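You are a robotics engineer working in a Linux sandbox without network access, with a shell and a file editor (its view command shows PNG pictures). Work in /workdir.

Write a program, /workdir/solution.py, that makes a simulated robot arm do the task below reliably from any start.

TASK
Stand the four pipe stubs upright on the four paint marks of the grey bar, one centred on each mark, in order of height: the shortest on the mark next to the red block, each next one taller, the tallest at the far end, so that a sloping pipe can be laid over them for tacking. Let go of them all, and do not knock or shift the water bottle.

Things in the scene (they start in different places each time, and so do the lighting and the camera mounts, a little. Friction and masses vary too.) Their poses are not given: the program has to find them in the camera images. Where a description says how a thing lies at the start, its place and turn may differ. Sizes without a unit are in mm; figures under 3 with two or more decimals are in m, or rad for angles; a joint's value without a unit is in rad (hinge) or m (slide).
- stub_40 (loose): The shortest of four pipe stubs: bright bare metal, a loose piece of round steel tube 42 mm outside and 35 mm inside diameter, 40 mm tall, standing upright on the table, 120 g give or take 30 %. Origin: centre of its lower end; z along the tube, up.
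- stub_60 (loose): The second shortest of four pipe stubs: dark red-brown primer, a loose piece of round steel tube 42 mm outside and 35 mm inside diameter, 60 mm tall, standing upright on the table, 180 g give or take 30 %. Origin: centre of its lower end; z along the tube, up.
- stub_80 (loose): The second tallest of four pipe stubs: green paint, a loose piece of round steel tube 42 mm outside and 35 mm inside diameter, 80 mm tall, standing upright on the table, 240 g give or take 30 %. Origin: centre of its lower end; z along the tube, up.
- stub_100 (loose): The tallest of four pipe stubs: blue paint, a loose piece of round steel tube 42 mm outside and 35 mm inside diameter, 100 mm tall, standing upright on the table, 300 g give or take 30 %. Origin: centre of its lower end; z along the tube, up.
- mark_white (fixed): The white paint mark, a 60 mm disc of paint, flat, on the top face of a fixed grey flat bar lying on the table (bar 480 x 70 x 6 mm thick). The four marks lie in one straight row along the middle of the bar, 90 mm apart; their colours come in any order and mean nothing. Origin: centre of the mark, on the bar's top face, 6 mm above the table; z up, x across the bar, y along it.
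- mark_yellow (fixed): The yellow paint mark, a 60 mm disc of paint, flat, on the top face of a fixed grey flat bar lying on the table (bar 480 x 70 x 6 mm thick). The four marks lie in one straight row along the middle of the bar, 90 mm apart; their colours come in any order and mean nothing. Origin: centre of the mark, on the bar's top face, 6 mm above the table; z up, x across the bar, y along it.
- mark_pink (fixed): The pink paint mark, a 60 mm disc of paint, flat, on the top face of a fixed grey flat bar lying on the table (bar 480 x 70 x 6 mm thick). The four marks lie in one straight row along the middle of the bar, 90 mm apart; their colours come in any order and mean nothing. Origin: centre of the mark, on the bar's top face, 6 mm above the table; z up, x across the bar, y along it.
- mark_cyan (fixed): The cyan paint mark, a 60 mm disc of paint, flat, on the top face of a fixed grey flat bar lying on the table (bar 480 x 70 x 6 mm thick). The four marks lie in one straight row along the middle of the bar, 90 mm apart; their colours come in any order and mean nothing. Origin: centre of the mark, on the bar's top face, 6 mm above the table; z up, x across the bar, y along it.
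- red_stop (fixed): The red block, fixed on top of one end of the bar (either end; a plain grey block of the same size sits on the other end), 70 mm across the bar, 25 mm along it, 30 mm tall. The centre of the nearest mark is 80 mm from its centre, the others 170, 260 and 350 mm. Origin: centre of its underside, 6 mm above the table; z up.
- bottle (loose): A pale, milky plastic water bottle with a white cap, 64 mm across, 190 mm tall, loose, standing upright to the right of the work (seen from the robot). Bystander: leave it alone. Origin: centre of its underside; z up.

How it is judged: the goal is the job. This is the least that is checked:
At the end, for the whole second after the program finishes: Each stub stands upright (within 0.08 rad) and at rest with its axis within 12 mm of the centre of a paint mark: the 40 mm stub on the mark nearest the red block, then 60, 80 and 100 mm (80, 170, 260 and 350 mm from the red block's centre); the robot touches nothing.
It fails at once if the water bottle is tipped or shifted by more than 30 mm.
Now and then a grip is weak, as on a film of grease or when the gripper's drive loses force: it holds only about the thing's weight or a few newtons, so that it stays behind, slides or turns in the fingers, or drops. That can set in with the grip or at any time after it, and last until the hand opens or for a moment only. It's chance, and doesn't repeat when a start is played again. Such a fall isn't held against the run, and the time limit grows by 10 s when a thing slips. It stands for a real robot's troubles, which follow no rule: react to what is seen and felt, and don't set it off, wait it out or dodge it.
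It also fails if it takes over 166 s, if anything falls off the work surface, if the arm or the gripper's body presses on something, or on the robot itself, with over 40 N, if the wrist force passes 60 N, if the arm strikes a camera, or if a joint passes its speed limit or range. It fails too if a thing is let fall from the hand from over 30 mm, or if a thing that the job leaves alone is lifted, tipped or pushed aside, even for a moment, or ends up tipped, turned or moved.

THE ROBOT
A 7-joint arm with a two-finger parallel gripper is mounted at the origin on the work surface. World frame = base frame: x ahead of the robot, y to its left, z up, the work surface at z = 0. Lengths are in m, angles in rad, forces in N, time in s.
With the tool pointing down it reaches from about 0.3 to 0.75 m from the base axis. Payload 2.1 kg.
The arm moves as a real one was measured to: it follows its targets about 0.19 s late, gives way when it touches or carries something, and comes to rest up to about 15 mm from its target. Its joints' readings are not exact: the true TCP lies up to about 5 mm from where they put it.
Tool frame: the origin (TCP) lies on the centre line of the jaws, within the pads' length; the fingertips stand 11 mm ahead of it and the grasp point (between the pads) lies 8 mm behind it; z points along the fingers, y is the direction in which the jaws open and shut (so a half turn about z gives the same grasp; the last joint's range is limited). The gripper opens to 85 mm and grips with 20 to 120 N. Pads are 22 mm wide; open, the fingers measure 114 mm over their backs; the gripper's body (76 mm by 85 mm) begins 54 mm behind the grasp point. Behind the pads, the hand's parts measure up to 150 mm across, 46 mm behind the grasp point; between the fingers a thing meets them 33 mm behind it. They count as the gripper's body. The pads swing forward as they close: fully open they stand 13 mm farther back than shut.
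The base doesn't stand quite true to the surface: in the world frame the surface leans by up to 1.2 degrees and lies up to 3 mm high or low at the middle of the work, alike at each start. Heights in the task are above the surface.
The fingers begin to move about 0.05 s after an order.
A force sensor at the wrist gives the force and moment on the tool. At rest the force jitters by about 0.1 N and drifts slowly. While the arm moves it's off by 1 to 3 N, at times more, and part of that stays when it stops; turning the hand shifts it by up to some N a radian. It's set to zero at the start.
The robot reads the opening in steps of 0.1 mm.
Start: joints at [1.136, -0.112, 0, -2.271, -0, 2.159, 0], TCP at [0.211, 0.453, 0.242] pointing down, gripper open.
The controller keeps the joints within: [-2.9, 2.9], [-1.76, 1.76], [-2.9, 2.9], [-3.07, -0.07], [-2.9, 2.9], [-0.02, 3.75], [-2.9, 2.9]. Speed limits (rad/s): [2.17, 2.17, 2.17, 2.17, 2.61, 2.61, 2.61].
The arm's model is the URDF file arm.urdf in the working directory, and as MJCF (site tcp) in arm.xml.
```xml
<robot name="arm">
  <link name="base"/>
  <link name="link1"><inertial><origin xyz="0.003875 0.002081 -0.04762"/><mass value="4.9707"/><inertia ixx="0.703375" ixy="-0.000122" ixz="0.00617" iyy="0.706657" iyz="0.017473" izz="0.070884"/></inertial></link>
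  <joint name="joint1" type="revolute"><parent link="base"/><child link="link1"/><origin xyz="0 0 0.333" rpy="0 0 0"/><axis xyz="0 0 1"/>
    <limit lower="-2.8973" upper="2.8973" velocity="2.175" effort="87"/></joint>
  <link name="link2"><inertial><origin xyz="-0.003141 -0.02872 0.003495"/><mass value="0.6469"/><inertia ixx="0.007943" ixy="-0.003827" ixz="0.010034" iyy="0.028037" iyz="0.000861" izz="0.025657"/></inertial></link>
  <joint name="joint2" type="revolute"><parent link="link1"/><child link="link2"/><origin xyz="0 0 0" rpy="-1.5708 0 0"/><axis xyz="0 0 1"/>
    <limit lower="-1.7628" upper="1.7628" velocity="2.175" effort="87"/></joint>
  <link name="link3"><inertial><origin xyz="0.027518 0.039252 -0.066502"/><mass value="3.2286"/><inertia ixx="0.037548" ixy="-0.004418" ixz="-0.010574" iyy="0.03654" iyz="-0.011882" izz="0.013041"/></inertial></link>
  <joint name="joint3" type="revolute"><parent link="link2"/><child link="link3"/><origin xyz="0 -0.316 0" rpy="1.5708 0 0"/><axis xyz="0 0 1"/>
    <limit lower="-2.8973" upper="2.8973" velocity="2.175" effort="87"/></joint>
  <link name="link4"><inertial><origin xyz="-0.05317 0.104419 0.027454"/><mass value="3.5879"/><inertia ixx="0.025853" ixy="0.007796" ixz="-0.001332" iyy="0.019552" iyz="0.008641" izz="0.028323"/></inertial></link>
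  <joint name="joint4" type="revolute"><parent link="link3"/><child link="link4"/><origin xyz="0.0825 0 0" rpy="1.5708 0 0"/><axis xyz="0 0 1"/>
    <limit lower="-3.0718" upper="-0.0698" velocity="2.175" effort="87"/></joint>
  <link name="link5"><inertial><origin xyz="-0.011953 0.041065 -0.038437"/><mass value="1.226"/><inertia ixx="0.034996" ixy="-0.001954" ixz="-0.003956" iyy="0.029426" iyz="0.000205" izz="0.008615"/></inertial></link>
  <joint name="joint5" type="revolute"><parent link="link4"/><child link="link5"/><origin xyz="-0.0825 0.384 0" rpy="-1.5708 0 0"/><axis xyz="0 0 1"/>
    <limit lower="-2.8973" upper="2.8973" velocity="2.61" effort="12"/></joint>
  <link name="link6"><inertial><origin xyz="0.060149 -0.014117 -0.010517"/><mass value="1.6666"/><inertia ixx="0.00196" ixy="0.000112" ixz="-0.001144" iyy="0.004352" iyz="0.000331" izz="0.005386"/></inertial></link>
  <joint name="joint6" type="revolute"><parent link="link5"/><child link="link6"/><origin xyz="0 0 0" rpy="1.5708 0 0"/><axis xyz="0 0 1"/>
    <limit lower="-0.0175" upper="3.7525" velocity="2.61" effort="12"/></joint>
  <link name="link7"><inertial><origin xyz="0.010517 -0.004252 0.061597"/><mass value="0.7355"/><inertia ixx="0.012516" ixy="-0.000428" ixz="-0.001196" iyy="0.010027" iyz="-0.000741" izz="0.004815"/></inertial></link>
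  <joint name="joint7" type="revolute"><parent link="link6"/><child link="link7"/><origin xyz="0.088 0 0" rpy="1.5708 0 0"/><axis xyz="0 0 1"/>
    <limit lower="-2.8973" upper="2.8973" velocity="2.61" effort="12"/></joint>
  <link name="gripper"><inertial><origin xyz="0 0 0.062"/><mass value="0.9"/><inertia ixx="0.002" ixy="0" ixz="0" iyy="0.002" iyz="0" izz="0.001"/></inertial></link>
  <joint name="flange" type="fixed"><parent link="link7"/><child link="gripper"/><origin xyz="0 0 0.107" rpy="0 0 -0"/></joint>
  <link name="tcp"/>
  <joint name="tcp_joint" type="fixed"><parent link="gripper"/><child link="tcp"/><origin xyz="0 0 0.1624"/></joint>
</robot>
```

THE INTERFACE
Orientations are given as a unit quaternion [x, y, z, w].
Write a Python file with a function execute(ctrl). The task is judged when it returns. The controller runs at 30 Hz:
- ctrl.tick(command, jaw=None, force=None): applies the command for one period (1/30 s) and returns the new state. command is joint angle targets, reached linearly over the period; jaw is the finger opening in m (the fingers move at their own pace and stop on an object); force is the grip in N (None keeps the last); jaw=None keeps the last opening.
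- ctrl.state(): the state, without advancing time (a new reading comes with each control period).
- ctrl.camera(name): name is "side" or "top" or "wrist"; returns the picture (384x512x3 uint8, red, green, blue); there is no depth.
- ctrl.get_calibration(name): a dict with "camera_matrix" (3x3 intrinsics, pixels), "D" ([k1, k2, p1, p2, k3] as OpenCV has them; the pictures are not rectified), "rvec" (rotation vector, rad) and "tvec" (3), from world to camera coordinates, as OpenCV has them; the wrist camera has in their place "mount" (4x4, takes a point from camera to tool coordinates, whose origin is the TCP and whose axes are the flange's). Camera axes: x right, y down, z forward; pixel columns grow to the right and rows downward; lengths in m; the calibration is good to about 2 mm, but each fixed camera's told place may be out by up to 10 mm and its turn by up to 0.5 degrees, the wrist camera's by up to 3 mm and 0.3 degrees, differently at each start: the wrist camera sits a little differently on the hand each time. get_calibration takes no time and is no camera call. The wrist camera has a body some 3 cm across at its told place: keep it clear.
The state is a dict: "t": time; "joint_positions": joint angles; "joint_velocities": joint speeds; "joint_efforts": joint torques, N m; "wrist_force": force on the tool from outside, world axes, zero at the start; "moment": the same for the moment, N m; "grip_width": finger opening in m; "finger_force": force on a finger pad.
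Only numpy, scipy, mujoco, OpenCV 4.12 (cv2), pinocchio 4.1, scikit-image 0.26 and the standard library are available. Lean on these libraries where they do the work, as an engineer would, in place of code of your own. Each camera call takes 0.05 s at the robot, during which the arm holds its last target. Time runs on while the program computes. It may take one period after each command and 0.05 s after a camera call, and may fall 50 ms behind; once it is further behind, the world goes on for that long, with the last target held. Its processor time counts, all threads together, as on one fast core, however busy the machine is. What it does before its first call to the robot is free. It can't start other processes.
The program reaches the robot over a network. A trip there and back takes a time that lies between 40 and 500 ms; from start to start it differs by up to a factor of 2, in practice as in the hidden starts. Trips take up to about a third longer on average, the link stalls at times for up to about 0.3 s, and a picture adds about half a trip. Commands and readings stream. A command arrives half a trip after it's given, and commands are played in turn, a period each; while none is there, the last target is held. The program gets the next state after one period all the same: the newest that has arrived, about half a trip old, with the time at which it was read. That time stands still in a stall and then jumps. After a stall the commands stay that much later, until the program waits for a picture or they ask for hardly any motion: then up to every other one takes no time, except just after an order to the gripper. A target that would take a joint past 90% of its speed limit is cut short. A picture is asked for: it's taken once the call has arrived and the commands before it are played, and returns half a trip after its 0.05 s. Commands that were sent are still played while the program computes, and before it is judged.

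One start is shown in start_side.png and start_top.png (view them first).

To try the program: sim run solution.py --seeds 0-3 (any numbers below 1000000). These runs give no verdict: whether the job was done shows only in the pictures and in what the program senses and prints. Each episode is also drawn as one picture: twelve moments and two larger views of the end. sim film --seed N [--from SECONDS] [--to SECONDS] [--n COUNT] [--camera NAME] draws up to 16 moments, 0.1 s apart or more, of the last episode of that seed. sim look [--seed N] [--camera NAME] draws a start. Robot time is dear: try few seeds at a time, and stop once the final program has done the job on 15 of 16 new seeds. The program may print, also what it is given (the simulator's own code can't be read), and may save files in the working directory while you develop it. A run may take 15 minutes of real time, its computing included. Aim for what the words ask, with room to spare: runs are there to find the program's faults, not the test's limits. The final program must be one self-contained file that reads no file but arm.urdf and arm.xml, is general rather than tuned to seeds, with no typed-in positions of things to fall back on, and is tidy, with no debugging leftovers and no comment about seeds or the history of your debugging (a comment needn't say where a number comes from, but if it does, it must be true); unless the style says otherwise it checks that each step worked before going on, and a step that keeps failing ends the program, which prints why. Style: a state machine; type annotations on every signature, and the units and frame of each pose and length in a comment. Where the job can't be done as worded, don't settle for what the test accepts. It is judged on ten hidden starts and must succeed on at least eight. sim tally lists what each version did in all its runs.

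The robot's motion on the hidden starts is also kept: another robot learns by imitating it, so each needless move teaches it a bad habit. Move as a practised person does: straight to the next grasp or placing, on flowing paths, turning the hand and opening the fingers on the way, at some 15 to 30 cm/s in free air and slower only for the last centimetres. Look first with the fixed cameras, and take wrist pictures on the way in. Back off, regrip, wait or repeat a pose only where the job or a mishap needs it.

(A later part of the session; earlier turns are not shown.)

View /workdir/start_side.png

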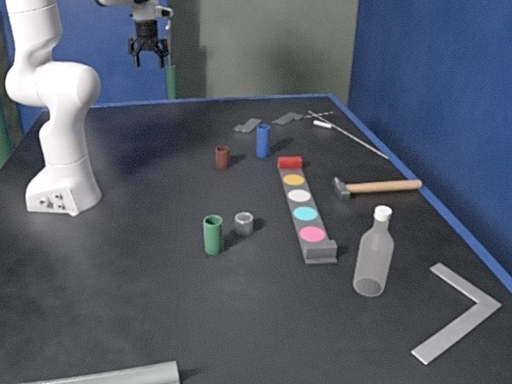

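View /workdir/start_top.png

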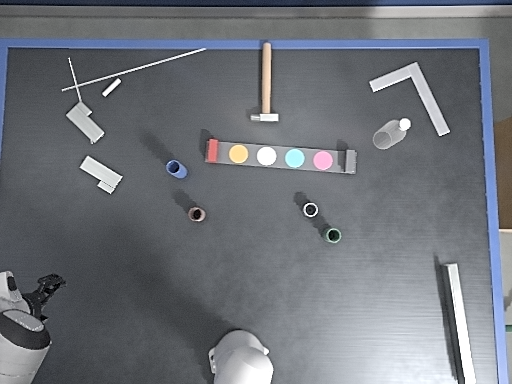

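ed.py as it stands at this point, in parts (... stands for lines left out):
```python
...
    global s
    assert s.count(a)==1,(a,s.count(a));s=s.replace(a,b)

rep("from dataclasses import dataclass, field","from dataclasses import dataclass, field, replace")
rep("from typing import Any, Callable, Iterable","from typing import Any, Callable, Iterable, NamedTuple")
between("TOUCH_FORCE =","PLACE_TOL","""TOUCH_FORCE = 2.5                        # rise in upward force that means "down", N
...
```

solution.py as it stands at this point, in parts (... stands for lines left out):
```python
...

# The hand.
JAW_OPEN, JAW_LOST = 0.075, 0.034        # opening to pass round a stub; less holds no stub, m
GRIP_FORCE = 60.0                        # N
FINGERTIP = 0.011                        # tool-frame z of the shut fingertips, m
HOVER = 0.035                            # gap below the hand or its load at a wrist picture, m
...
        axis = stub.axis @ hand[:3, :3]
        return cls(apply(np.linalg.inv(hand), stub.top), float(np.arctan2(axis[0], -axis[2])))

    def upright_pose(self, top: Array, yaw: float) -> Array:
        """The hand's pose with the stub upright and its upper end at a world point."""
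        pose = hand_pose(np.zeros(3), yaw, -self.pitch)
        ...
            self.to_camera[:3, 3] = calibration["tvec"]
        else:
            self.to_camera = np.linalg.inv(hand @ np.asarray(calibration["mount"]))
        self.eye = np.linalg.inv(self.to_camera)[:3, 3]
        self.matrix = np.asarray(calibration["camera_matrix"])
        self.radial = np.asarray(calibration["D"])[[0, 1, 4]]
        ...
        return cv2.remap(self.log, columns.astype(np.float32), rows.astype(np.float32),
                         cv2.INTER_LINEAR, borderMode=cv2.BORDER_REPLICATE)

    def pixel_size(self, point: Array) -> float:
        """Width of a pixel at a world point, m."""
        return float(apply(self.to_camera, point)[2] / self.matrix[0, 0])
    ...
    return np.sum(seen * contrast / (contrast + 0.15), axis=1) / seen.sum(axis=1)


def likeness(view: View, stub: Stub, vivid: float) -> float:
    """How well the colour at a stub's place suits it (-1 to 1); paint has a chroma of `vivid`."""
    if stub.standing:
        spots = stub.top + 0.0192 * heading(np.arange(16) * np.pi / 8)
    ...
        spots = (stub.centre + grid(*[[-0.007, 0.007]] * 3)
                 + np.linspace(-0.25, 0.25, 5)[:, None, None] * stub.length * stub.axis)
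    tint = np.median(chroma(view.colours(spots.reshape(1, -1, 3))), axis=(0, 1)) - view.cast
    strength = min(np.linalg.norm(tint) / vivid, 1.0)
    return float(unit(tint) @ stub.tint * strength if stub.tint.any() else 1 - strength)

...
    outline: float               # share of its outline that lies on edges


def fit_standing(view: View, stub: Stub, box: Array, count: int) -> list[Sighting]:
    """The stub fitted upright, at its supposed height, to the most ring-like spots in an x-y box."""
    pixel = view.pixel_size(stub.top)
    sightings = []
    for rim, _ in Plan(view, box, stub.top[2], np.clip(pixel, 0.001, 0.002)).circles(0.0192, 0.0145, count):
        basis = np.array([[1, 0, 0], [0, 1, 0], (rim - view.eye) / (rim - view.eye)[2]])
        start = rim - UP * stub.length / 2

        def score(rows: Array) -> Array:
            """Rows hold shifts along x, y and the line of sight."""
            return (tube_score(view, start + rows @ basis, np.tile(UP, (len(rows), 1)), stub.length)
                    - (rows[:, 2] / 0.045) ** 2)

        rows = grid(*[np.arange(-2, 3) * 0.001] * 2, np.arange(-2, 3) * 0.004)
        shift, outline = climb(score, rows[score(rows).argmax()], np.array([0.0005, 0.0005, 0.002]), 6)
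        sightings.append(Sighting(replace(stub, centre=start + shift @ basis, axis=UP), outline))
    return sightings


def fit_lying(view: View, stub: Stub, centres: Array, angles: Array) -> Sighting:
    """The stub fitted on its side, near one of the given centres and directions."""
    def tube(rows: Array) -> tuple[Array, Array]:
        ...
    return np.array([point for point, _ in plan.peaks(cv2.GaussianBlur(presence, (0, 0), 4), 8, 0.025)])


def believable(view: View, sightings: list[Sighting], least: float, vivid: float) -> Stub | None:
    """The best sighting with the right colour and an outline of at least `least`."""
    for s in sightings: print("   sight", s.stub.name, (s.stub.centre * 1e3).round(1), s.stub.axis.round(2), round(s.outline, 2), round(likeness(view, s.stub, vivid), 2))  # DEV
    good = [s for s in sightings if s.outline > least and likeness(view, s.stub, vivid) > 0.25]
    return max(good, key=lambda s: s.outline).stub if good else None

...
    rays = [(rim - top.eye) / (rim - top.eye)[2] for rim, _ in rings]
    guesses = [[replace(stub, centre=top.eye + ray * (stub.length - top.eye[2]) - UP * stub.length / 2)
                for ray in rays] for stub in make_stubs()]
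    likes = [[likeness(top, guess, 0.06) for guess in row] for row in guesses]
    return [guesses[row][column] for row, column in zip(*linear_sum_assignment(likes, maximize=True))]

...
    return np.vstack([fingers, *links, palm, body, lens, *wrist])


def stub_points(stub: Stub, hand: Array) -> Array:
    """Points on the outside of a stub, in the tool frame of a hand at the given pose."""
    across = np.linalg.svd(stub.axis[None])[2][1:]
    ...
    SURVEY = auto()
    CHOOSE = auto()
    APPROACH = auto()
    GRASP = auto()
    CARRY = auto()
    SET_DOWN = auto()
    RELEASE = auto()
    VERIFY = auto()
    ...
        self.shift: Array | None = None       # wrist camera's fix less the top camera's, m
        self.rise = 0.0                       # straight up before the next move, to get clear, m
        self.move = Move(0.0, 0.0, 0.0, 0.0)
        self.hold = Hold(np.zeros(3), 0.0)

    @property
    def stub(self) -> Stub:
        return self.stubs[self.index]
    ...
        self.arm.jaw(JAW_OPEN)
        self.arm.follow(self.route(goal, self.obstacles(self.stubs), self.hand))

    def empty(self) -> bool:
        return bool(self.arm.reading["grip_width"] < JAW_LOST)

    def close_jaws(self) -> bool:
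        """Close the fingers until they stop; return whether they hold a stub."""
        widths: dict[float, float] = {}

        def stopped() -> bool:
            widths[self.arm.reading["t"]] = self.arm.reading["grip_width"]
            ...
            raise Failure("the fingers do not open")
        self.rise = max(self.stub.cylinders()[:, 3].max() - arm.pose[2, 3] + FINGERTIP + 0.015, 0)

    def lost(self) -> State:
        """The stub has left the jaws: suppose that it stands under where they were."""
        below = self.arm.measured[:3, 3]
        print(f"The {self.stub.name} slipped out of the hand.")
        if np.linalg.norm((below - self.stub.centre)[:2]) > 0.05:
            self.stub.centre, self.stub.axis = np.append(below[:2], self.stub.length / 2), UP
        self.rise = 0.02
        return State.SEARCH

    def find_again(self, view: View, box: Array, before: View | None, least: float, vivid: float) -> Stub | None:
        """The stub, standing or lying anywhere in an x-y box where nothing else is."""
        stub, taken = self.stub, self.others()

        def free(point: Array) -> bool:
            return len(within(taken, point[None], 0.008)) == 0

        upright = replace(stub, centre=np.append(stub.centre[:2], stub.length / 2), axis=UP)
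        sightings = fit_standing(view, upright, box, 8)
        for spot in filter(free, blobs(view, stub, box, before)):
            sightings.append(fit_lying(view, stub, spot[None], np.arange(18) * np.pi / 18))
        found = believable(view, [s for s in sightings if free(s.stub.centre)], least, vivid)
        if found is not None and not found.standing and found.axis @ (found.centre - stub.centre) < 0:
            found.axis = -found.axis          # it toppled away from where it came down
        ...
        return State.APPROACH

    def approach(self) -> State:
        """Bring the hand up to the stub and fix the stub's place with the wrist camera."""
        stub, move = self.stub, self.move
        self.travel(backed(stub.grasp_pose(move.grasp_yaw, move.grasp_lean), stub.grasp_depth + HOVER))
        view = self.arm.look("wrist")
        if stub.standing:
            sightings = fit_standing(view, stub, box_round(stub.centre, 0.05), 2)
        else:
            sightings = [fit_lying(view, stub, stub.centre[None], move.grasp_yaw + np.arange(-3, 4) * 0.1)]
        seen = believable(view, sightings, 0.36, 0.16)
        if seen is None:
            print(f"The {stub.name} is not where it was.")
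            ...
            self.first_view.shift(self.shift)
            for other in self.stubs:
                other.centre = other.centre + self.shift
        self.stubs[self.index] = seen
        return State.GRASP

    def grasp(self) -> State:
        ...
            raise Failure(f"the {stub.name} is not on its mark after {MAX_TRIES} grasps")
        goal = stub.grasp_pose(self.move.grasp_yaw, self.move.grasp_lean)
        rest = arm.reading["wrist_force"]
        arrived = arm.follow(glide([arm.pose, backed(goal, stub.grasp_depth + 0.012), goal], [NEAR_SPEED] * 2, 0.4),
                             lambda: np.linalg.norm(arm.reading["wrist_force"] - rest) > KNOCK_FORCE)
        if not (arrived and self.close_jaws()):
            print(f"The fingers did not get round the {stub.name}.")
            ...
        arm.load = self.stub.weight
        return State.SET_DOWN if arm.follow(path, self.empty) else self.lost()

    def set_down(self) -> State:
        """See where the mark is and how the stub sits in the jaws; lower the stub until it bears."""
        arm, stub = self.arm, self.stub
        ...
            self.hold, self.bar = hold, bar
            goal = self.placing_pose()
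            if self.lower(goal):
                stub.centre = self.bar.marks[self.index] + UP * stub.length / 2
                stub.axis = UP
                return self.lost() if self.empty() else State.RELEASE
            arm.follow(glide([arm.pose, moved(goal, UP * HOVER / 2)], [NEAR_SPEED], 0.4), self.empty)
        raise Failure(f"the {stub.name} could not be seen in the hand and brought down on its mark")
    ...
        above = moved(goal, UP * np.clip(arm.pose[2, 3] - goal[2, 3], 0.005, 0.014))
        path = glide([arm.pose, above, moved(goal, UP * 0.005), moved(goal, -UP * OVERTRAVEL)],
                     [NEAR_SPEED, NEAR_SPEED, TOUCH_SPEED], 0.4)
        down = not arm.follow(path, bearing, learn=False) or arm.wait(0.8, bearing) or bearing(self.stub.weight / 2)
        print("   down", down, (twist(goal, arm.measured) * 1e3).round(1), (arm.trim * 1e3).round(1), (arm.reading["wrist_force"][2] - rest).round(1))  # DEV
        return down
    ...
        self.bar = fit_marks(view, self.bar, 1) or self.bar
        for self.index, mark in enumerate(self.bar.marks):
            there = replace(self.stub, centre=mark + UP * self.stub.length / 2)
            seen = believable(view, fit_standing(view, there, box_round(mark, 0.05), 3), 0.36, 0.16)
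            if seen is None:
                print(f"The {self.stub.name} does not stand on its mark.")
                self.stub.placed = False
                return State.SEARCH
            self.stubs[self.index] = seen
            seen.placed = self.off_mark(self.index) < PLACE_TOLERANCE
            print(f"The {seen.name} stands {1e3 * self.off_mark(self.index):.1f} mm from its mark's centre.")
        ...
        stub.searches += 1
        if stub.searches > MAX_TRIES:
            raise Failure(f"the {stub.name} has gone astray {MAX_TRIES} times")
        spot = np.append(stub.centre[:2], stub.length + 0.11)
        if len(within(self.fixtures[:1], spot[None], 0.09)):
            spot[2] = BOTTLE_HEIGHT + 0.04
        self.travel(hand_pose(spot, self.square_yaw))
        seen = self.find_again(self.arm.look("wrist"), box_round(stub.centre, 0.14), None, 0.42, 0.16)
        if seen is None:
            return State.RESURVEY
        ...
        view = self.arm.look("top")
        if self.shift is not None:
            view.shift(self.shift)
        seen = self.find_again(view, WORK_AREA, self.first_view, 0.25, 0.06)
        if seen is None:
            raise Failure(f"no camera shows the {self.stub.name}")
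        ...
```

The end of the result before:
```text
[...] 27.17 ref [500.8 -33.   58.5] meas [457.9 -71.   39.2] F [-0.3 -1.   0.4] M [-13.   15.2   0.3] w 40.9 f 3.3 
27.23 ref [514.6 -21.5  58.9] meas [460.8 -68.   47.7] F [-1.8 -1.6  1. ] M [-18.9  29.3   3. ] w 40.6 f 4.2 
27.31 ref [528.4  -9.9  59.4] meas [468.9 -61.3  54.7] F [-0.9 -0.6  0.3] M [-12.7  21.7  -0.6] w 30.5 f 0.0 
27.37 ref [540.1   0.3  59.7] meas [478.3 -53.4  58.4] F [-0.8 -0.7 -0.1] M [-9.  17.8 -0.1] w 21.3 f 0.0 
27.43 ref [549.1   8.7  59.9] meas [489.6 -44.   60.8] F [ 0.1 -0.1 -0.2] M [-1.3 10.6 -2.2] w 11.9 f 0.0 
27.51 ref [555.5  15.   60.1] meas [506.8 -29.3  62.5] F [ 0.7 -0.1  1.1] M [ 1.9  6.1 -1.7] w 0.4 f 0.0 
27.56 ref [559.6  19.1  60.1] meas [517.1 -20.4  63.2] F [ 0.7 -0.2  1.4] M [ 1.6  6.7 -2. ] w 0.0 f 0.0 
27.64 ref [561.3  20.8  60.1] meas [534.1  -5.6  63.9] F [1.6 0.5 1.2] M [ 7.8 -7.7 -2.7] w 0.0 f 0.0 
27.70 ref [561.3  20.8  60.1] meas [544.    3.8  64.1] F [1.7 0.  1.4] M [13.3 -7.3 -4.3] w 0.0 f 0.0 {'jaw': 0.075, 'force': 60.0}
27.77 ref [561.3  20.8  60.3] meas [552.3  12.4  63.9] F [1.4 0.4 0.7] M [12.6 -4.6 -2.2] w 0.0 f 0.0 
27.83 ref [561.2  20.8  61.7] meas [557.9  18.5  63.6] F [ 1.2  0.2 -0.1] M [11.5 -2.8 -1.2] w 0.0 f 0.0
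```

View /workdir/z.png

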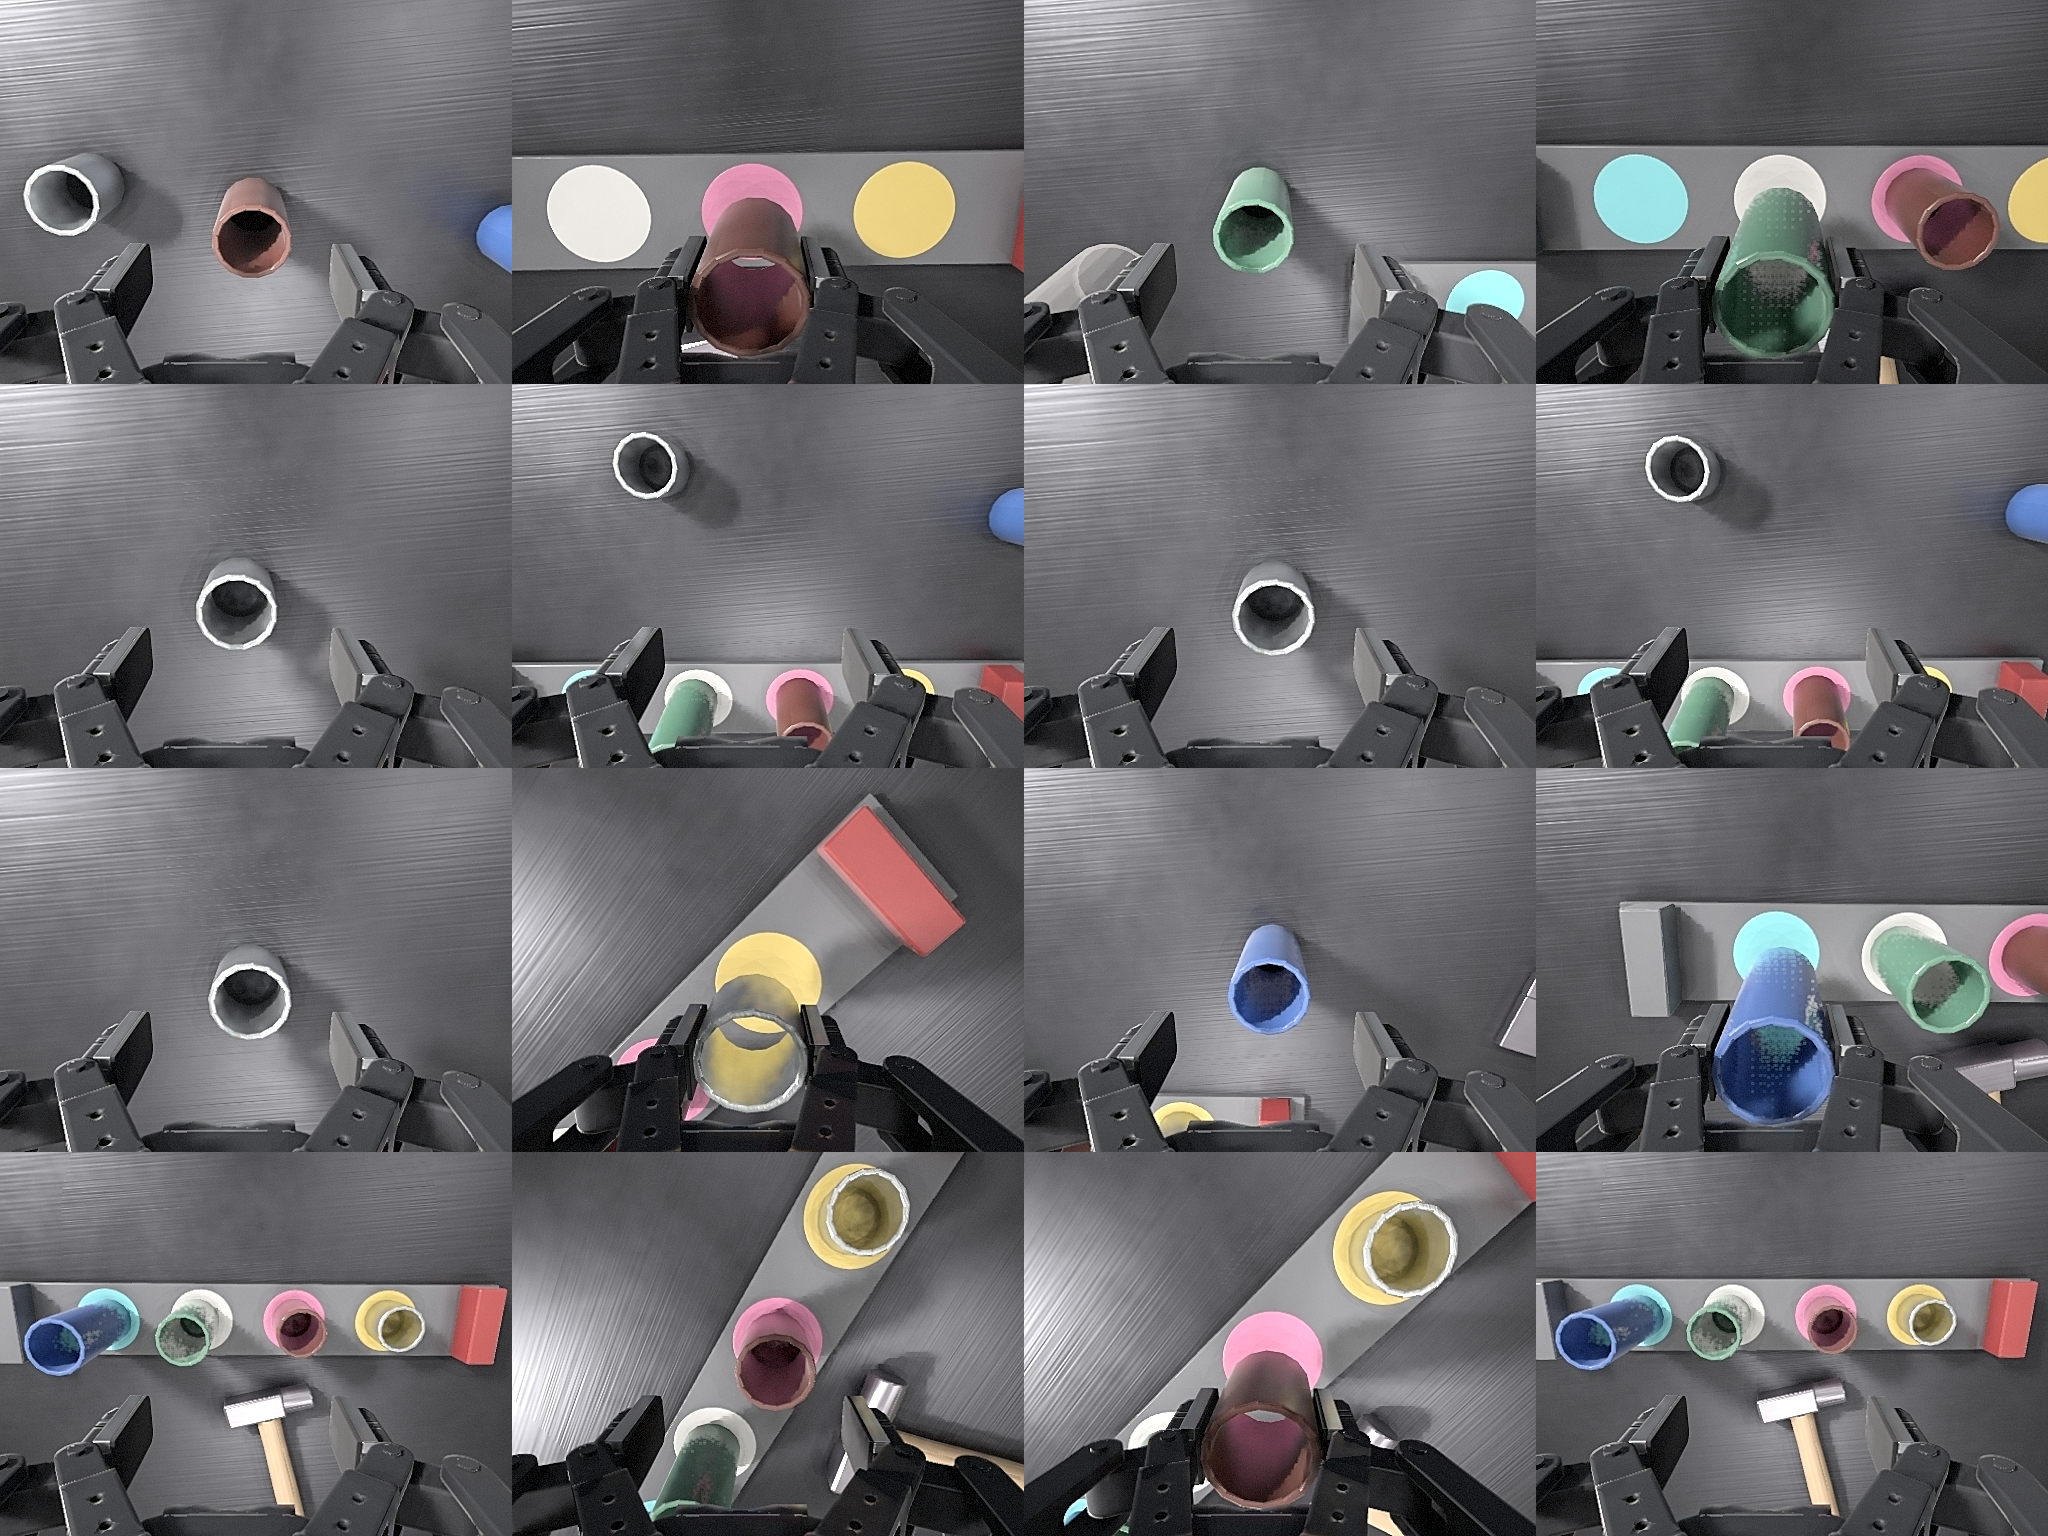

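```bash
cd /workdir; cat > ed4.py <<'E'
exec(open('ed.py').read().split('rep("from data')[0])
rep("GRIP_FORCE = 60.0                        # N","GRIP_FORCE, WEAK_FORCE = 60.0, 20.0      # ordered finger force; less than this is a failing grip, N")
between("def fit_standing","def fit_lying",'''def fit_standing(view: View, stub: Stub, box: Array, count: int) -> list[Sighting]:
    """The stub fitted upright at its supposed place, and at the most ring-like spots in an x-y box."""
    plan = Plan(view, box, stub.top[2], np.clip(view.pixel_size(stub.top), 0.001, 0.002))
    sightings = []
    for rim in [stub.top] + [point for point, _ in plan.circles(0.0192, 0.0145, count)]:
        basis = np.array([[1, 0, 0], [0, 1, 0], (rim - view.eye) / (rim - view.eye)[2]])
        start = rim - UP * stub.length / 2

        def score(rows: Array) -> Array:
            """Rows hold shifts along x, y and the line of sight."""
            return (tube_score(view, start + rows @ basis, np.tile(UP, (len(rows), 1)), stub.length)
                    - (rows[:, 2] / 0.045) ** 2)

        rows = grid(*[np.arange(-4, 5) * 0.0012] * 2, [-0.005, 0, 0.005])
        shift, outline = climb(score, rows[score(rows).argmax()], np.array([0.0006, 0.0006, 0.0025]), 6)
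        sightings.append(Sighting(replace(stub, centre=start + shift @ basis, axis=UP), outline))
    return sightings


''')
rep("likeness(view, s.stub, vivid) > 0.25]","likeness(view, s.stub, view.vivid) > 0.2]")
rep("def believable(view: View, sightings: list[Sighting], least: float, vivid: float)","def believable(view: View, sightings: list[Sighting], least: float)")
rep("likeness(view, s.stub, view.vivid)","likeness(view, s.stub)")
rep("likeness(view, s.stub, vivid)","likeness(view, s.stub)")
rep("for s in sightings: print(","for s in sorted(sightings, key=lambda s: -s.outline)[:4 if len(sightings) > 5 else 1]: print(")
rep('''def likeness(view: View, stub: Stub, vivid: float) -> float:
    """How well the colour at a stub's place suits it (-1 to 1); paint has a chroma of `vivid`."""''','''def likeness(view: View, stub: Stub) -> float:
    """How well the colour at a stub's place suits it, from -1 to 1."""''')
rep("np.linalg.norm(tint) / vivid","np.linalg.norm(tint) / view.vivid")
rep("likeness(top, guess, 0.06)","likeness(top, guess)")
rep("        self.eye = np.linalg.inv","        self.vivid = 0.06 if hand is None else 0.14       # chroma that counts as paint\n        self.clear_rows = len(picture) if hand is None else 0.7 * len(picture)   # above the fingers\n        self.eye = np.linalg.inv")
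rep('''    def pixel_size''','''    def shows(self, point: Array) -> bool:
        column, row = self.pixels(point)
        return bool(0 < column < self.log.shape[1] and 0 < row < self.clear_rows)

    def pixel_size''')
rep("return len(within(taken, point[None], 0.008)) == 0","return view.shows(point) and len(within(taken, point[None], 0.008)) == 0")
rep(", least: float, vivid: float) -> Stub | None:\n        \"\"\"The stub, standing",", least: float) -> Stub | None:\n        \"\"\"The stub, standing")
rep("least, vivid)","least)")
s=s.replace("0.36, 0.16)","0.40)").replace("0.42, 0.16)","0.42)").replace("0.25, 0.06)","0.25)")
rep("box_round(stub.centre, 0.05), 2)","box_round(stub.centre, 0.05), 1)")
rep("box_round(mark, 0.05), 3)","box_round(mark, 0.05), 2)")
rep("    GRASP = auto()\n    CARRY = auto()\n","    LOCATE = auto()\n    GRASP = auto()\n    CARRY = auto()\n    REGRIP = auto()\n")
rep('''        """Bring the hand up to the stub and fix the stub's place with the wrist camera."""
''','''        """Bring the hand up to the stub, lined up for the grasp."""
''')
rep('''stub.grasp_depth + HOVER))
        view = self.arm.look("wrist")
''','''stub.grasp_depth + HOVER))
        return State.LOCATE

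    def locate(self) -> State:
        """Fix the stub's place with the wrist camera; the first fix also corrects the survey."""
        stub, view = self.stub, self.arm.look("wrist")
''')
rep("stub.centre[None], move.grasp_yaw + np","stub.centre[None], self.move.grasp_yaw + np")
rep('''        arrived = arm.follow(glide([arm.pose, backed(goal, stub.grasp_depth + 0.012), goal], [NEAR_SPEED] * 2, 0.4),
''','''        lined_up = backed(goal, np.clip(twist(goal, arm.pose)[:3] @ goal[:3, 2], 0, stub.grasp_depth + 0.012))
        arrived = arm.follow(glide([arm.pose, lined_up, goal], [NEAR_SPEED] * 2, 0.4),
''')
rep('''    def close_jaws''','''    def weak(self) -> bool:
        return bool(self.arm.reading["finger_force"] < WEAK_FORCE)

    def close_jaws''')
between("    def lost","    def find_again",'''    def lost(self) -> State:
        """The stub has left the jaws: it has stayed behind, or fallen about where the hand then was."""
        print(f"The {self.stub.name} slipped out of the hand.")
        self.rise = 0.015
        if np.linalg.norm((self.last_held - self.stub.top)[:2]) < 0.025:
            return State.APPROACH
        self.stub.centre, self.stub.axis = np.append(self.last_held[:2], self.stub.length / 2), UP
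        return State.SEARCH

''')
rep('''    def empty(self) -> bool:
        return bool(self.arm.reading["grip_width"] < JAW_LOST)
''','''    def empty(self) -> bool:
        """Whether the fingers have shut on nothing; notes where the hand last held the stub."""
        if self.arm.reading["grip_width"] < JAW_LOST:
            return True
        self.last_held = self.arm.measured[:3, 3]
        return False
''')
rep("        self.hold = Hold(np.zeros(3), 0.0)\n","        self.hold = Hold(np.zeros(3), 0.0)\n        self.last_held = np.zeros(3)          # TCP when the stub was last known to be in the jaws\n")
between("    def carry","    def set_down",'''    def take_to_mark(self, stop: Callable[[], bool]) -> bool:
        """Bring the gripped stub over its mark, unless `stop` comes true."""
        arm = self.arm
        points = np.vstack([self.hand, self.hold.points(self.stub.length)])
        path = self.route(moved(self.placing_pose(), UP * HOVER), self.others(), points)
        arm.load = self.stub.weight
        return arm.follow(path, stop)

    def carry(self) -> State:
        """Lift the stub and carry it, feeling the grip all the way."""
        return State.SET_DOWN if self.take_to_mark(lambda: self.empty() or self.weak()) else State.REGRIP

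    def regrip(self) -> State:
        """The grip has failed: put the stub down at once where there is room, and take it afresh."""
        arm, stub = self.arm, self.stub
        if self.empty():
            return self.lost()
        print(f"The grip on the {stub.name} has gone weak.")
        if np.linalg.norm((arm.pose[:3, 3] - stub.top)[:2]) > 0.03:
            below = replace(stub, centre=np.append(arm.pose[:2, 3], stub.centre[2]))
            yaw = float(np.arctan2(arm.pose[1, 0], arm.pose[0, 0]))
            if not (stub.standing and self.bar.distance(below.centre) > R_OUTER + 0.008
                    and len(within(self.others(), below.centre[None], R_OUTER + 0.02)) == 0
                    and self.crowding([below.grasp_pose(yaw, 0.0)], self.others())[0] < 0.3):
                return State.SET_DOWN if self.take_to_mark(self.empty) else self.lost()
            stub.centre, self.move = below.centre, self.move._replace(grasp_yaw=yaw)
        goal = stub.grasp_pose(self.move.grasp_yaw, self.move.grasp_lean)
        rest = arm.reading["wrist_force"][2]
        arm.follow(glide([arm.pose, moved(goal, UP * (arm.pose[2, 3] - goal[2, 3]) / 2), goal], [NEAR_SPEED] * 2, 0.3),
                   lambda: self.empty() or arm.reading["wrist_force"][2] - rest > KNOCK_FORCE, learn=False)
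        if self.empty():
            return self.lost()
        self.open_jaws()
        return State.LOCATE

''')
between("def stub_points","def gaps","")
rep('''    def upright_pose''','''    def points(self, length: float) -> Array:
        """Points on the outside of the stub."""
        tube = R_OUTER * heading(np.arange(8) * np.pi / 4) + np.linspace(0, length, 3)[:, None, None] * UP
        return self.top + Rotation.from_euler("y", -self.pitch).apply(tube.reshape(-1, 3))

    def upright_pose''')
rep("down = not arm.follow(path, bearing, learn=False) or arm.wait(0.8, bearing) or bearing(self.stub.weight / 2)",
"down = (not arm.follow(path, bearing, learn=False) or arm.wait(0.8, bearing)\n                or bearing(self.stub.weight / 2) or self.weak())")
rep('''                stub.centre = self.bar.marks[self.index] + UP * stub.length / 2
                stub.axis = UP
''','''                stub.centre, stub.axis = self.bar.marks[self.index] + UP * stub.length / 2, UP
''')
rep("spot = np.append(stub.centre[:2], stub.length + 0.11)","spot = np.append(stub.centre[:2], 0.18) + 0.02 * heading(self.square_yaw)")
rep("            self.stubs[self.index] = seen\n        return State.GRASP" if False else "        self.stubs[self.index] = seen\n        return State.GRASP","        self.stubs[self.index] = seen\n        return State.GRASP")
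open('solution.py','w').write(s)
E
python3 ed4.py
cat > drop.txt <<'E'

class DevJob(Job):
    """drops each of the chosen stubs once, in mid carry"""
    def __init__(s,c):
        super().__init__(c); s.done=set()
    def take_to_mark(s,stop):
        if s.index in s.done or s.index not in DROP: return super().take_to_mark(stop)
        s.done.add(s.index); n=[0]; arm=s.arm; p0=arm.pose[:2,3].copy(); D=np.linalg.norm(s.bar.marks[s.index][:2]-p0)
        def st():
            if n[0] or np.linalg.norm(arm.pose[:2,3]-p0)>FRAC*D:
                n[0]+=1
                if n[0]==1: arm.jaw(.055)
                if n[0]==5: arm.jaw(0.)
            return stop() if n[0]==0 else s.empty()
        return super().take_to_mark(st)
E
(cat solution.py; echo "DROP=(0,1,2,3);FRAC=.35"; cat drop.txt wrap.txt) > dev.py; sim run dev.py --seeds 3,4 > o.txt; grep -v -e caps -e RELEASE -e CHOOSE -e 'grip 0' -e 'grasp err' o.txt
```

```text
seed 3: ran (104.82 s, 4.85 s of it while the program computed)
  peaks (forces smoothed over 0.04 s; joint_speed as a share of its limit): {'wrist_N': 18.39, 'joint_speed': 0.58}
  printed:
    0.00 SURVEY 40 mm stub
       chose 40 mm stub [0.12 0.03 0.   0.03]
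    0.60 APPROACH 40 mm stub
       route 0.0 0.0 0.0
    2.23 LOCATE 40 mm stub
       sight 40 mm stub [399.6 377.3  17.5] [0. 0. 1.] 0.66 0.8
    2.61 GRASP 40 mm stub
    4.21 CARRY 40 mm stub
       route 0.0 0.0 0.0
    6.12 REGRIP 40 mm stub
    The 40 mm stub slipped out of the hand.
    6.12 SEARCH 40 mm stub
       route 0.0 0.0 0.0
       sight 40 mm stub [498.5 176.2  17.1] [0. 0. 1.] 0.76 0.81
       sight 40 mm stub [613.9 147.2  21.2] [0.42 0.9  0.06] 0.33 0.74
       sight 40 mm stub [606.2 144.2  22.7] [ 1.   -0.07  0.05] 0.29 0.76
       sight 40 mm stub [514.3 142.2  20. ] [0. 0. 1.] 0.27 0.99
       chose 40 mm stub [0.12 0.03 0.   0.03]
    7.72 APPROACH 40 mm stub
       route 0.0 0.0 0.0
    9.03 LOCATE 40 mm stub
       sight 40 mm stub [497.5 178.5  18.5] [0. 0. 1.] 0.66 0.8
    9.38 GRASP 40 mm stub
    10.89 CARRY 40 mm stub
       route 0.0 0.0 0.0
    12.86 SET_DOWN 40 mm stub
       held [ -0.5   0.2  -1.7 -33.6] 0.57
       marks [-1.2 -5.8  2.4  3.7] 52.6
       down True [ 1.3 -1.8  0.2 -3.8 -1.6  1.1] [-0.8  1.7  0.   4.7  2.6  1. ] 4.0
       chose 60 mm stub [0.09 0.04 0.   0.04]
    14.66 APPROACH 60 mm stub
       route 0.0 0.0 0.0
    16.35 LOCATE 60 mm stub
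       sight 60 mm stub [ 492.9 -330.9   29.3] [0. 0. 1.] 0.64 1.0
    16.73 GRASP 60 mm stub
    18.38 CARRY 60 mm stub
       route 0.0 0.04 0.0
    20.07 REGRIP 60 mm stub
    The 60 mm stub slipped out of the hand.
    20.07 SEARCH 60 mm stub
       route 0.0 0.0 0.0
       sight 60 mm stub [ 553.2 -244.7   17.2] [ 0.1   0.99 -0.03] 0.56 1.0
       sight 60 mm stub [637.5 -68.   19.7] [0.02 1.   0.  ] 0.42 0.1
       sight 60 mm stub [663.5 -45.5  21.1] [-0.38  0.92 -0.02] 0.41 0.0
       sight 60 mm stub [619.8 -32.9  20. ] [1.   0.01 0.07] 0.38 0.81
       chose 60 mm stub [ 0.75 -1.67  0.79 -1.71]
    21.48 APPROACH 60 mm stub
       route 0.0 0.02 0.0
    24.25 LOCATE 60 mm stub
       sight 60 mm stub [ 545.6 -243.2   17.2] [-0.1 -1.   0. ] 0.58 1.0
    24.62 GRASP 60 mm stub
    26.29 CARRY 60 mm stub
       route 0.02 0.0 0.035
    26.53 REGRIP 60 mm stub
    The grip on the 60 mm stub has gone weak.
    27.24 LOCATE 60 mm stub
       sight 60 mm stub [ 546.7 -242.6   16.3] [-0.09 -1.    0.02] 0.56 1.0
    27.58 GRASP 60 mm stub
    28.68 CARRY 60 mm stub
       route 0.0 0.02 0.035
    31.53 SET_DOWN 60 mm stub
       held [-0.4  0.2  1.2 19.3] 0.81
       marks [ 0.8  0.5  1.8 -0.4] 33.3
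       down True [0.5 2.4 2.  4.5 2.3 0.3] [ 0.1 -1.6  0.5 -2.7 -1.8 -0.5] 2.4
       chose 80 mm stub [0.02 0.04 0.   0.04]
    33.35 APPROACH 80 mm stub
       route 0.02 0.0 -0.035
    36.57 LOCATE 80 mm stub
       sight 80 mm stub [420.6  70.5  39.8] [0. 0. 1.] 0.61 0.88
    36.96 GRASP 80 mm stub
    38.56 CARRY 80 mm stub
       route 0.0 0.0 0.0
    40.02 REGRIP 80 mm stub
    The 80 mm stub slipped out of the hand.
    40.02 SEARCH 80 mm stub
       route 0.0 0.0 0.0
       sight 80 mm stub [581.2  53.7  23. ] [-0.98  0.22 -0.04] 0.53 0.89
       sight 80 mm stub [566.4  77.7  22.6] [ 0.22  0.97 -0.03] 0.48 0.47
       sight 80 mm stub [580.8  59.7  22.3] [-0.99  0.16 -0.04] 0.46 1.0
       sight 80 mm stub [581.4  49.8  20.8] [ 0.99 -0.1   0.04] 0.44 0.96
       chose 80 mm stub [ 1.61  2.92 -0.61  2.48]
    41.32 APPROACH 80 mm stub
       route 0.0 0.0 0.0
    48.99 LOCATE 80 mm stub
       sight 80 mm stub [570.4  60.5  23.2] [-0.97  0.22 -0.05] 0.54 1.0
    49.37 GRASP 80 mm stub
    51.05 CARRY 80 mm stub
       route 0.0 0.0 0.0
    56.05 SET_DOWN 80 mm stub
       held [  3.    0.    2.5 -57.4] 0.63
       marks [-4.6  4.4 -2.9  6.9] 41.2
       down True [-0.3  0.7  1.5 -2.3  3.8  4.7] [ 1.2  0.3  1.7 -1.4 -4.9  0.5] 3.0
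       chose 100 mm stub [0.15 0.04 0.   0.04]
    57.83 APPROACH 100 mm stub
       route 0.02 0.0 0.0
    61.02 LOCATE 100 mm stub
       sight 100 mm stub [481.3 -43.8  50.7] [0. 0. 1.] 0.6 0.99
    61.48 GRASP 100 mm stub
    63.11 CARRY 100 mm stub
       route 0.0 0.0 0.035
    64.77 REGRIP 100 mm stub
    The 100 mm stub slipped out of the hand.
    64.77 SEARCH 100 mm stub
       route 0.0 0.0 0.0
       sight 100 mm stub [557.2 160.6  19.7] [0.01 1.   0.02] 0.57 0.99
       sight 100 mm stub [598.4  12.9  49.5] [0. 0. 1.] 0.39 -0.95
       sight 100 mm stub [628.8  26.1  51.4] [0. 0. 1.] 0.38 0.02
       sight 100 mm stub [533.9 170.2  22.2] [ 0.8   0.6  -0.01] 0.35 0.47
       chose 100 mm stub [1.42 1.56 0.79 1.44]
    66.19 APPROACH 100 mm stub
       route 0.0 0.0 0.0
    68.56 LOCATE 100 mm stub
       sight 100 mm stub [557.2 164.1  18.7] [0.01 1.   0.  ] 0.61 0.99
    68.97 GRASP 100 mm stub
    The fingers did not get round the 100 mm stub.
    70.27 SEARCH 100 mm stub
       route 0.0 0.0 0.0
       sight 100 mm stub [556.8 159.6  21.5] [0.01 1.   0.02] 0.5 0.99
       sight 100 mm stub [639.2  33.7  50.8] [0. 0. 1.] 0.42 -0.09
       sight 100 mm stub [603.4  24.1  48.6] [0. 0. 1.] 0.38 -0.99
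       sight 100 mm stub [597.4  87.6  49.7] [0. 0. 1.] 0.35 -0.5
       chose 100 mm stub [1.87 1.56 0.79 1.44]
    72.86 APPROACH 100 mm stub
       route 0.0 0.0 0.0
    75.46 LOCATE 100 mm stub
       sight 100 mm stub [556.7 163.9  18.8] [ 0.01  1.   -0.  ] 0.62 0.99
    75.83 GRASP 100 mm stub
    The fingers did not get round the 100 mm stub.
    77.15 SEARCH 100 mm stub
       route 0.0 0.0 0.0
       sight 100 mm stub [556.8 159.7  21.8] [0.   1.   0.02] 0.5 0.99
       sight 100 mm stub [605.6  29.   47.1] [0. 0. 1.] 0.39 -0.91
       sight 100 mm stub [598.3  86.8  49.8] [0. 0. 1.] 0.35 -0.53
       sight 100 mm stub [583.6 141.7  20.6] [1.   0.07 0.01] 0.33 0.12
       chose 100 mm stub [1.89 1.57 0.79 1.44]
    79.71 APPROACH 100 mm stub
       route 0.0 0.0 0.0
    82.24 LOCATE 100 mm stub
       sight 100 mm stub [556.7 164.2  19.1] [ 0.01  1.   -0.  ] 0.63 0.99
    82.63 GRASP 100 mm stub
    The fingers did not get round the 100 mm stub.
    83.89 SEARCH 100 mm stub
       route 0.0 0.0 0.0
       sight 100 mm stub [556.7 159.3  21.5] [ 0.01  1.   -0.02] 0.5 0.99
       sight 100 mm stub [637.1  32.8  53.9] [0. 0. 1.] 0.41 -0.05
       sight 100 mm stub [604.7  28.9  51.8] [0. 0. 1.] 0.4 -0.94
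       sight 100 mm stub [597.2  88.1  50.9] [0. 0. 1.] 0.36 -0.52
       chose 100 mm stub [1.94 1.56 0.79 1.44]
    86.67 APPROACH 100 mm stub
       route 0.0 0.0 0.0
    89.26 LOCATE 100 mm stub
       sight 100 mm stub [556.7 163.9  19. ] [0.01 1.   0.  ] 0.62 0.99
    89.75 GRASP 100 mm stub
    The fingers did not get round the 100 mm stub.
    91.02 SEARCH 100 mm stub
       route 0.0 0.0 0.0
       sight 100 mm stub [556.6 159.5  22.4] [0.02 1.   0.01] 0.5 0.99
       sight 100 mm stub [598.6  22.8  50.7] [0. 0. 1.] 0.38 -0.99
       sight 100 mm stub [597.9  87.   48.7] [0. 0. 1.] 0.35 -0.5
       sight 100 mm stub [583.7 140.8  21.2] [1.   0.09 0.01] 0.33 0.08
       chose 100 mm stub [1.83 1.55 0.79 1.44]
    93.61 APPROACH 100 mm stub
       route 0.0 0.0 0.0
    96.14 LOCATE 100 mm stub
       sight 100 mm stub [556.8 163.7  19. ] [ 0.01  1.   -0.  ] 0.64 0.99
    96.53 GRASP 100 mm stub
    The fingers did not get round the 100 mm stub.
    97.83 SEARCH 100 mm stub
       route 0.0 0.0 0.0
       sight 100 mm stub [556.6 159.5  22.6] [0.02 1.   0.01] 0.5 0.99
       sight 100 mm stub [605.9  28.   50. ] [0. 0. 1.] 0.4 -0.94
       sight 100 mm stub [596.5  89.8  52.3] [0. 0. 1.] 0.36 -0.45
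       sight 100 mm stub [583.5 142.   21.1] [1.   0.06 0.01] 0.33 0.11
       chose 100 mm stub [1.83 1.55 0.79 1.44]
    100.41 APPROACH 100 mm stub
       route 0.0 0.0 0.0
    102.95 LOCATE 100 mm stub
       sight 100 mm stub [556.7 163.9  19.1] [ 0.01  1.   -0.  ] 0.62 0.99
    103.30 GRASP 100 mm stub
    Stopped the 100 mm stub is not on its mark after 6 grasps
    log 9d335
seed 4: ran (80.35 s, 2.16 s of it while the program computed)
  peaks (forces smoothed over 0.04 s; joint_speed as a share of its limit): {'wrist_N': 8.39, 'joint_speed': 0.57}
  printed:
    0.00 SURVEY 40 mm stub
       chose 40 mm stub [ 0.12 -0.18  0.   -0.18]
    0.53 APPROACH 40 mm stub
       route 0.0 0.0 0.0
    2.81 LOCATE 40 mm stub
       sight 40 mm stub [442.3 101.   15.1] [0. 0. 1.] 0.67 0.81
    3.14 GRASP 40 mm stub
    4.88 CARRY 40 mm stub
       route 0.0 0.0 0.0
    6.48 REGRIP 40 mm stub
    The 40 mm stub slipped out of the hand.
    6.48 SEARCH 40 mm stub
       route 0.0 0.0 0.0
       sight 40 mm stub [556.1 117.7  17. ] [0. 0. 1.] 0.83 0.81
       sight 40 mm stub [673.6 133.7  22.8] [0.86 0.5  0.07] 0.32 0.65
       sight 40 mm stub [667.7 139.6  21. ] [ 1.   -0.06  0.07] 0.31 0.65
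       sight 40 mm stub [667.9 140.7  19.4] [ 0.99 -0.09  0.06] 0.3 0.65
       chose 40 mm stub [ 0.12 -0.18  0.   -0.18]
    8.01 APPROACH 40 mm stub
       route 0.0 0.0 0.0
    9.28 LOCATE 40 mm stub
       sight 40 mm stub [555.5 120.6  15.9] [0. 0. 1.] 0.68 0.81
    9.62 GRASP 40 mm stub
    11.15 CARRY 40 mm stub
       route 0.0 0.0 0.0
    12.43 SET_DOWN 40 mm stub
       held [ -0.2   0.4  -1.3 -30. ] 0.61
       marks [ 1.7 -1.6  2.5 -7.5] 38.3
       down True [ 1.   1.5  3.5  8.7  0.2 -3. ] [-0.8  0.3 -0.7 -1.1  2.7  2.7] 0.6
       chose 60 mm stub [ 0.02 -0.19  0.   -0.19]
    14.17 APPROACH 60 mm stub
       route 0.02 0.0 0.035
    16.73 LOCATE 60 mm stub
       sight 60 mm stub [ 463.2 -247.3   27.8] [0. 0. 1.] 0.56 1.0
    17.09 GRASP 60 mm stub
    18.73 CARRY 60 mm stub
       route 0.0 0.0 -0.035
    20.43 REGRIP 60 mm stub
    The 60 mm stub slipped out of the hand.
    20.43 SEARCH 60 mm stub
       route 0.0 0.0 0.0
       sight 60 mm stub [ 578.7 -128.3   25. ] [0. 0. 1.] 0.62 1.0
       sight 60 mm stub [656.1  33.   23.3] [-0.98  0.19 -0.07] 0.41 0.83
       sight 60 mm stub [649.  -14.2  22.1] [-0.98  0.19 -0.07] 0.4 0.28
       sight 60 mm stub [650.9   0.9  22.3] [-0.97  0.24 -0.07] 0.39 0.26
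       chose 60 mm stub [ 0.04 -0.71  0.   -0.19]
    21.90 APPROACH 60 mm stub
       route 0.0 0.0 0.0
    23.39 LOCATE 60 mm stub
       sight 60 mm stub [ 577.9 -126.2   26.8] [0. 0. 1.] 0.56 1.0
    23.72 GRASP 60 mm stub
    25.30 CARRY 60 mm stub
       route 0.0 0.0 0.0
    26.83 SET_DOWN 60 mm stub
       held [ -1.7   0.1  -1.8 -45. ] 0.58
       marks [ 2.1 -1.2 -0.5 23.5] 49.1
       down True [ 0.1  0.4  2.   4.   0.  -3.5] [-0.   0.5 -0.9  0.5  3.   2.7] 1.2
       chose 80 mm stub [ 0.12 -0.16  0.   -0.16]
    28.57 APPROACH 80 mm stub
       route 0.0 0.0 0.0
    30.57 LOCATE 80 mm stub
       sight 80 mm stub [455.3 262.   35.4] [0. 0. 1.] 0.55 0.71
    30.91 GRASP 80 mm stub
    32.55 CARRY 80 mm stub
       route 0.0 0.0 0.0
    34.32 REGRIP 80 mm stub
    The 80 mm stub slipped out of the hand.
    34.32 SEARCH 80 mm stub
       route 0.0 0.0 0.0
       sight 80 mm stub [594.4  92.   18.2] [-0.83  0.56 -0.04] 0.65 0.81
       sight 80 mm stub [594.5  92.   18. ] [-0.83  0.55 -0.05] 0.65 0.81
       sight 80 mm stub [590.7  86.5  18.4] [-0.82  0.57 -0.03] 0.47 0.76
       sight 80 mm stub [591.3 110.1  22.5] [1.   0.02 0.04] 0.42 0.82
       chose 80 mm stub [ 1.32  2.55 -0.79 -1.21]
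    35.90 APPROACH 80 mm stub
       route 0.0 0.0 0.0
    39.90 LOCATE 80 mm stub
       sight 80 mm stub [592.1  96.9  18.2] [-0.84  0.54 -0.01] 0.6 0.79
    40.41 GRASP 80 mm stub
    42.03 CARRY 80 mm stub
       route 0.0 0.0 -0.07
    47.01 SET_DOWN 80 mm stub
       held [0.7 0.4 0.4 2.6] 0.58
       marks [-3.4 -2.6 -6.2 -1.5] 48.5
       down True [ 0.2 -0.9  0.1 -1.9  0.1  0.8] [ 1.1  0.8 -0.5  7.6 -2.5 -1.2] 3.2
       chose 100 mm stub [ 0.02 -0.16  0.   -0.16]
    48.64 APPROACH 100 mm stub
       route 0.02 0.0 0.0
    50.73 LOCATE 100 mm stub
       sight 100 mm stub [480.2 -93.9  46.2] [0. 0. 1.] 0.6 1.0
    51.07 GRASP 100 mm stub
    52.69 CARRY 100 mm stub
       route 0.0 0.0 0.0
    54.04 REGRIP 100 mm stub
    The 100 mm stub slipped out of the hand.
    54.04 SEARCH 100 mm stub
       route 0.0 0.0 0.0
       sight 100 mm stub [ 636.8 -104.3   23.7] [ 0.91  0.42 -0.  ] 0.54 0.99
       sight 100 mm stub [ 636.7 -104.2   24.1] [ 0.91  0.42 -0.  ] 0.54 0.99
       sight 100 mm stub [659.9 -78.9  21.2] [-0.98  0.2  -0.02] 0.39 0.99
       sight 100 mm stub [ 619.7 -152.9   20. ] [-0.31  0.95  0.05] 0.36 0.89
       chose 100 mm stub [ 1.66 -2.71 -0.79  0.88]
    55.23 APPROACH 100 mm stub
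       route 0.0 0.0 0.0
    60.12 LOCATE 100 mm stub
       sight 100 mm stub [636.1 -99.5  23.7] [-0.9  -0.43 -0.01] 0.6 0.98
    60.46 GRASP 100 mm stub
    62.12 CARRY 100 mm stub
       route 0.0 0.0 0.0
    66.83 SET_DOWN 100 mm stub
       held [ 0.7  0.3 -0.9  5.9] 0.66
       marks [3.8 4.7 2.6 2.9] 23.4
       down True [-0.3  0.2 -0.5 -4.7 12.8  1.1] [ 0.5 -0.5  0.9  4.3 -8.6 -1. ] 0.7
    68.35 VERIFY 100 mm stub
       route 0.0 0.0 0.0
       marks [ 1.  -5.5  2.9  6.3] 84.8
       sight 40 mm stub [683.8 128.6  24.1] [0. 0. 1.] 0.59 0.79
    The 40 mm stub stands 1.2 mm from its mark's centre.
       sight 60 mm stub [670.   40.6  36.9] [0. 0. 1.] 0.48 1.0
    The 60 mm stub stands 0.5 mm from its mark's centre.
       sight 80 mm stub [678.8 -34.9  44.5] [0. 0. 1.] 0.6 0.58
    The 80 mm stub stands 25.9 mm from its mark's centre.
       sight 100 mm stub [ 646.4 -131.7   54.8] [0. 0. 1.] 0.66 1.0
    The 100 mm stub stands 6.6 mm from its mark's centre.
       chose 80 mm stub [ 0.24 -0.94  0.   -0.94]
    70.65 APPROACH 80 mm stub
       route 0.0 0.0 0.0
    71.97 LOCATE 80 mm stub
       sight 80 mm stub [677.6 -34.9  43.4] [0. 0. 1.] 0.59 0.7
    72.37 GRASP 80 mm stub
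    73.97 CARRY 80 mm stub
       route 0.0 0.0 0.0
    74.80 SET_DOWN 80 mm stub
       held [ -1.6   0.4  -1.5 -24.8] 0.58
       marks [-2.6  0.7 -1.   1.4] 58.7
       down True [-0.3  0.6  1.2  6.2  0.4 -3.1] [0.7 0.7 0.6 2.2 0.9 2.5] 0.9
    76.92 VERIFY 80 mm stub
       route 0.0 0.0 0.0
       marks [ 3.3 -1.3  0.8 -1.6] 79.6
       sight 40 mm stub [684.  127.7  25.2] [0. 0. 1.] 0.58 0.78
    The 40 mm stub stands 1.5 mm from its mark's centre.
       sight 60 mm stub [672.1  39.4  33.4] [0. 0. 1.] 0.44 0.99
    The 60 mm stub stands 1.2 mm from its mark's centre.
       sight 80 mm stub [656.9 -50.1  44.1] [0. 0. 1.] 0.63 0.53
    The 80 mm stub stands 1.0 mm from its mark's centre.
       sight 100 mm stub [ 647.  -132.4   54.5] [0. 0. 1.] 0.65 1.0
    The 100 mm stub stands 6.7 mm from its mark's centre.
    log ee3d9
seed 3 drawn, picture: /workdir/pics/film_27_3.png
seed 4 drawn, picture: /workdir/pics/film_27_4.png
2 run
```

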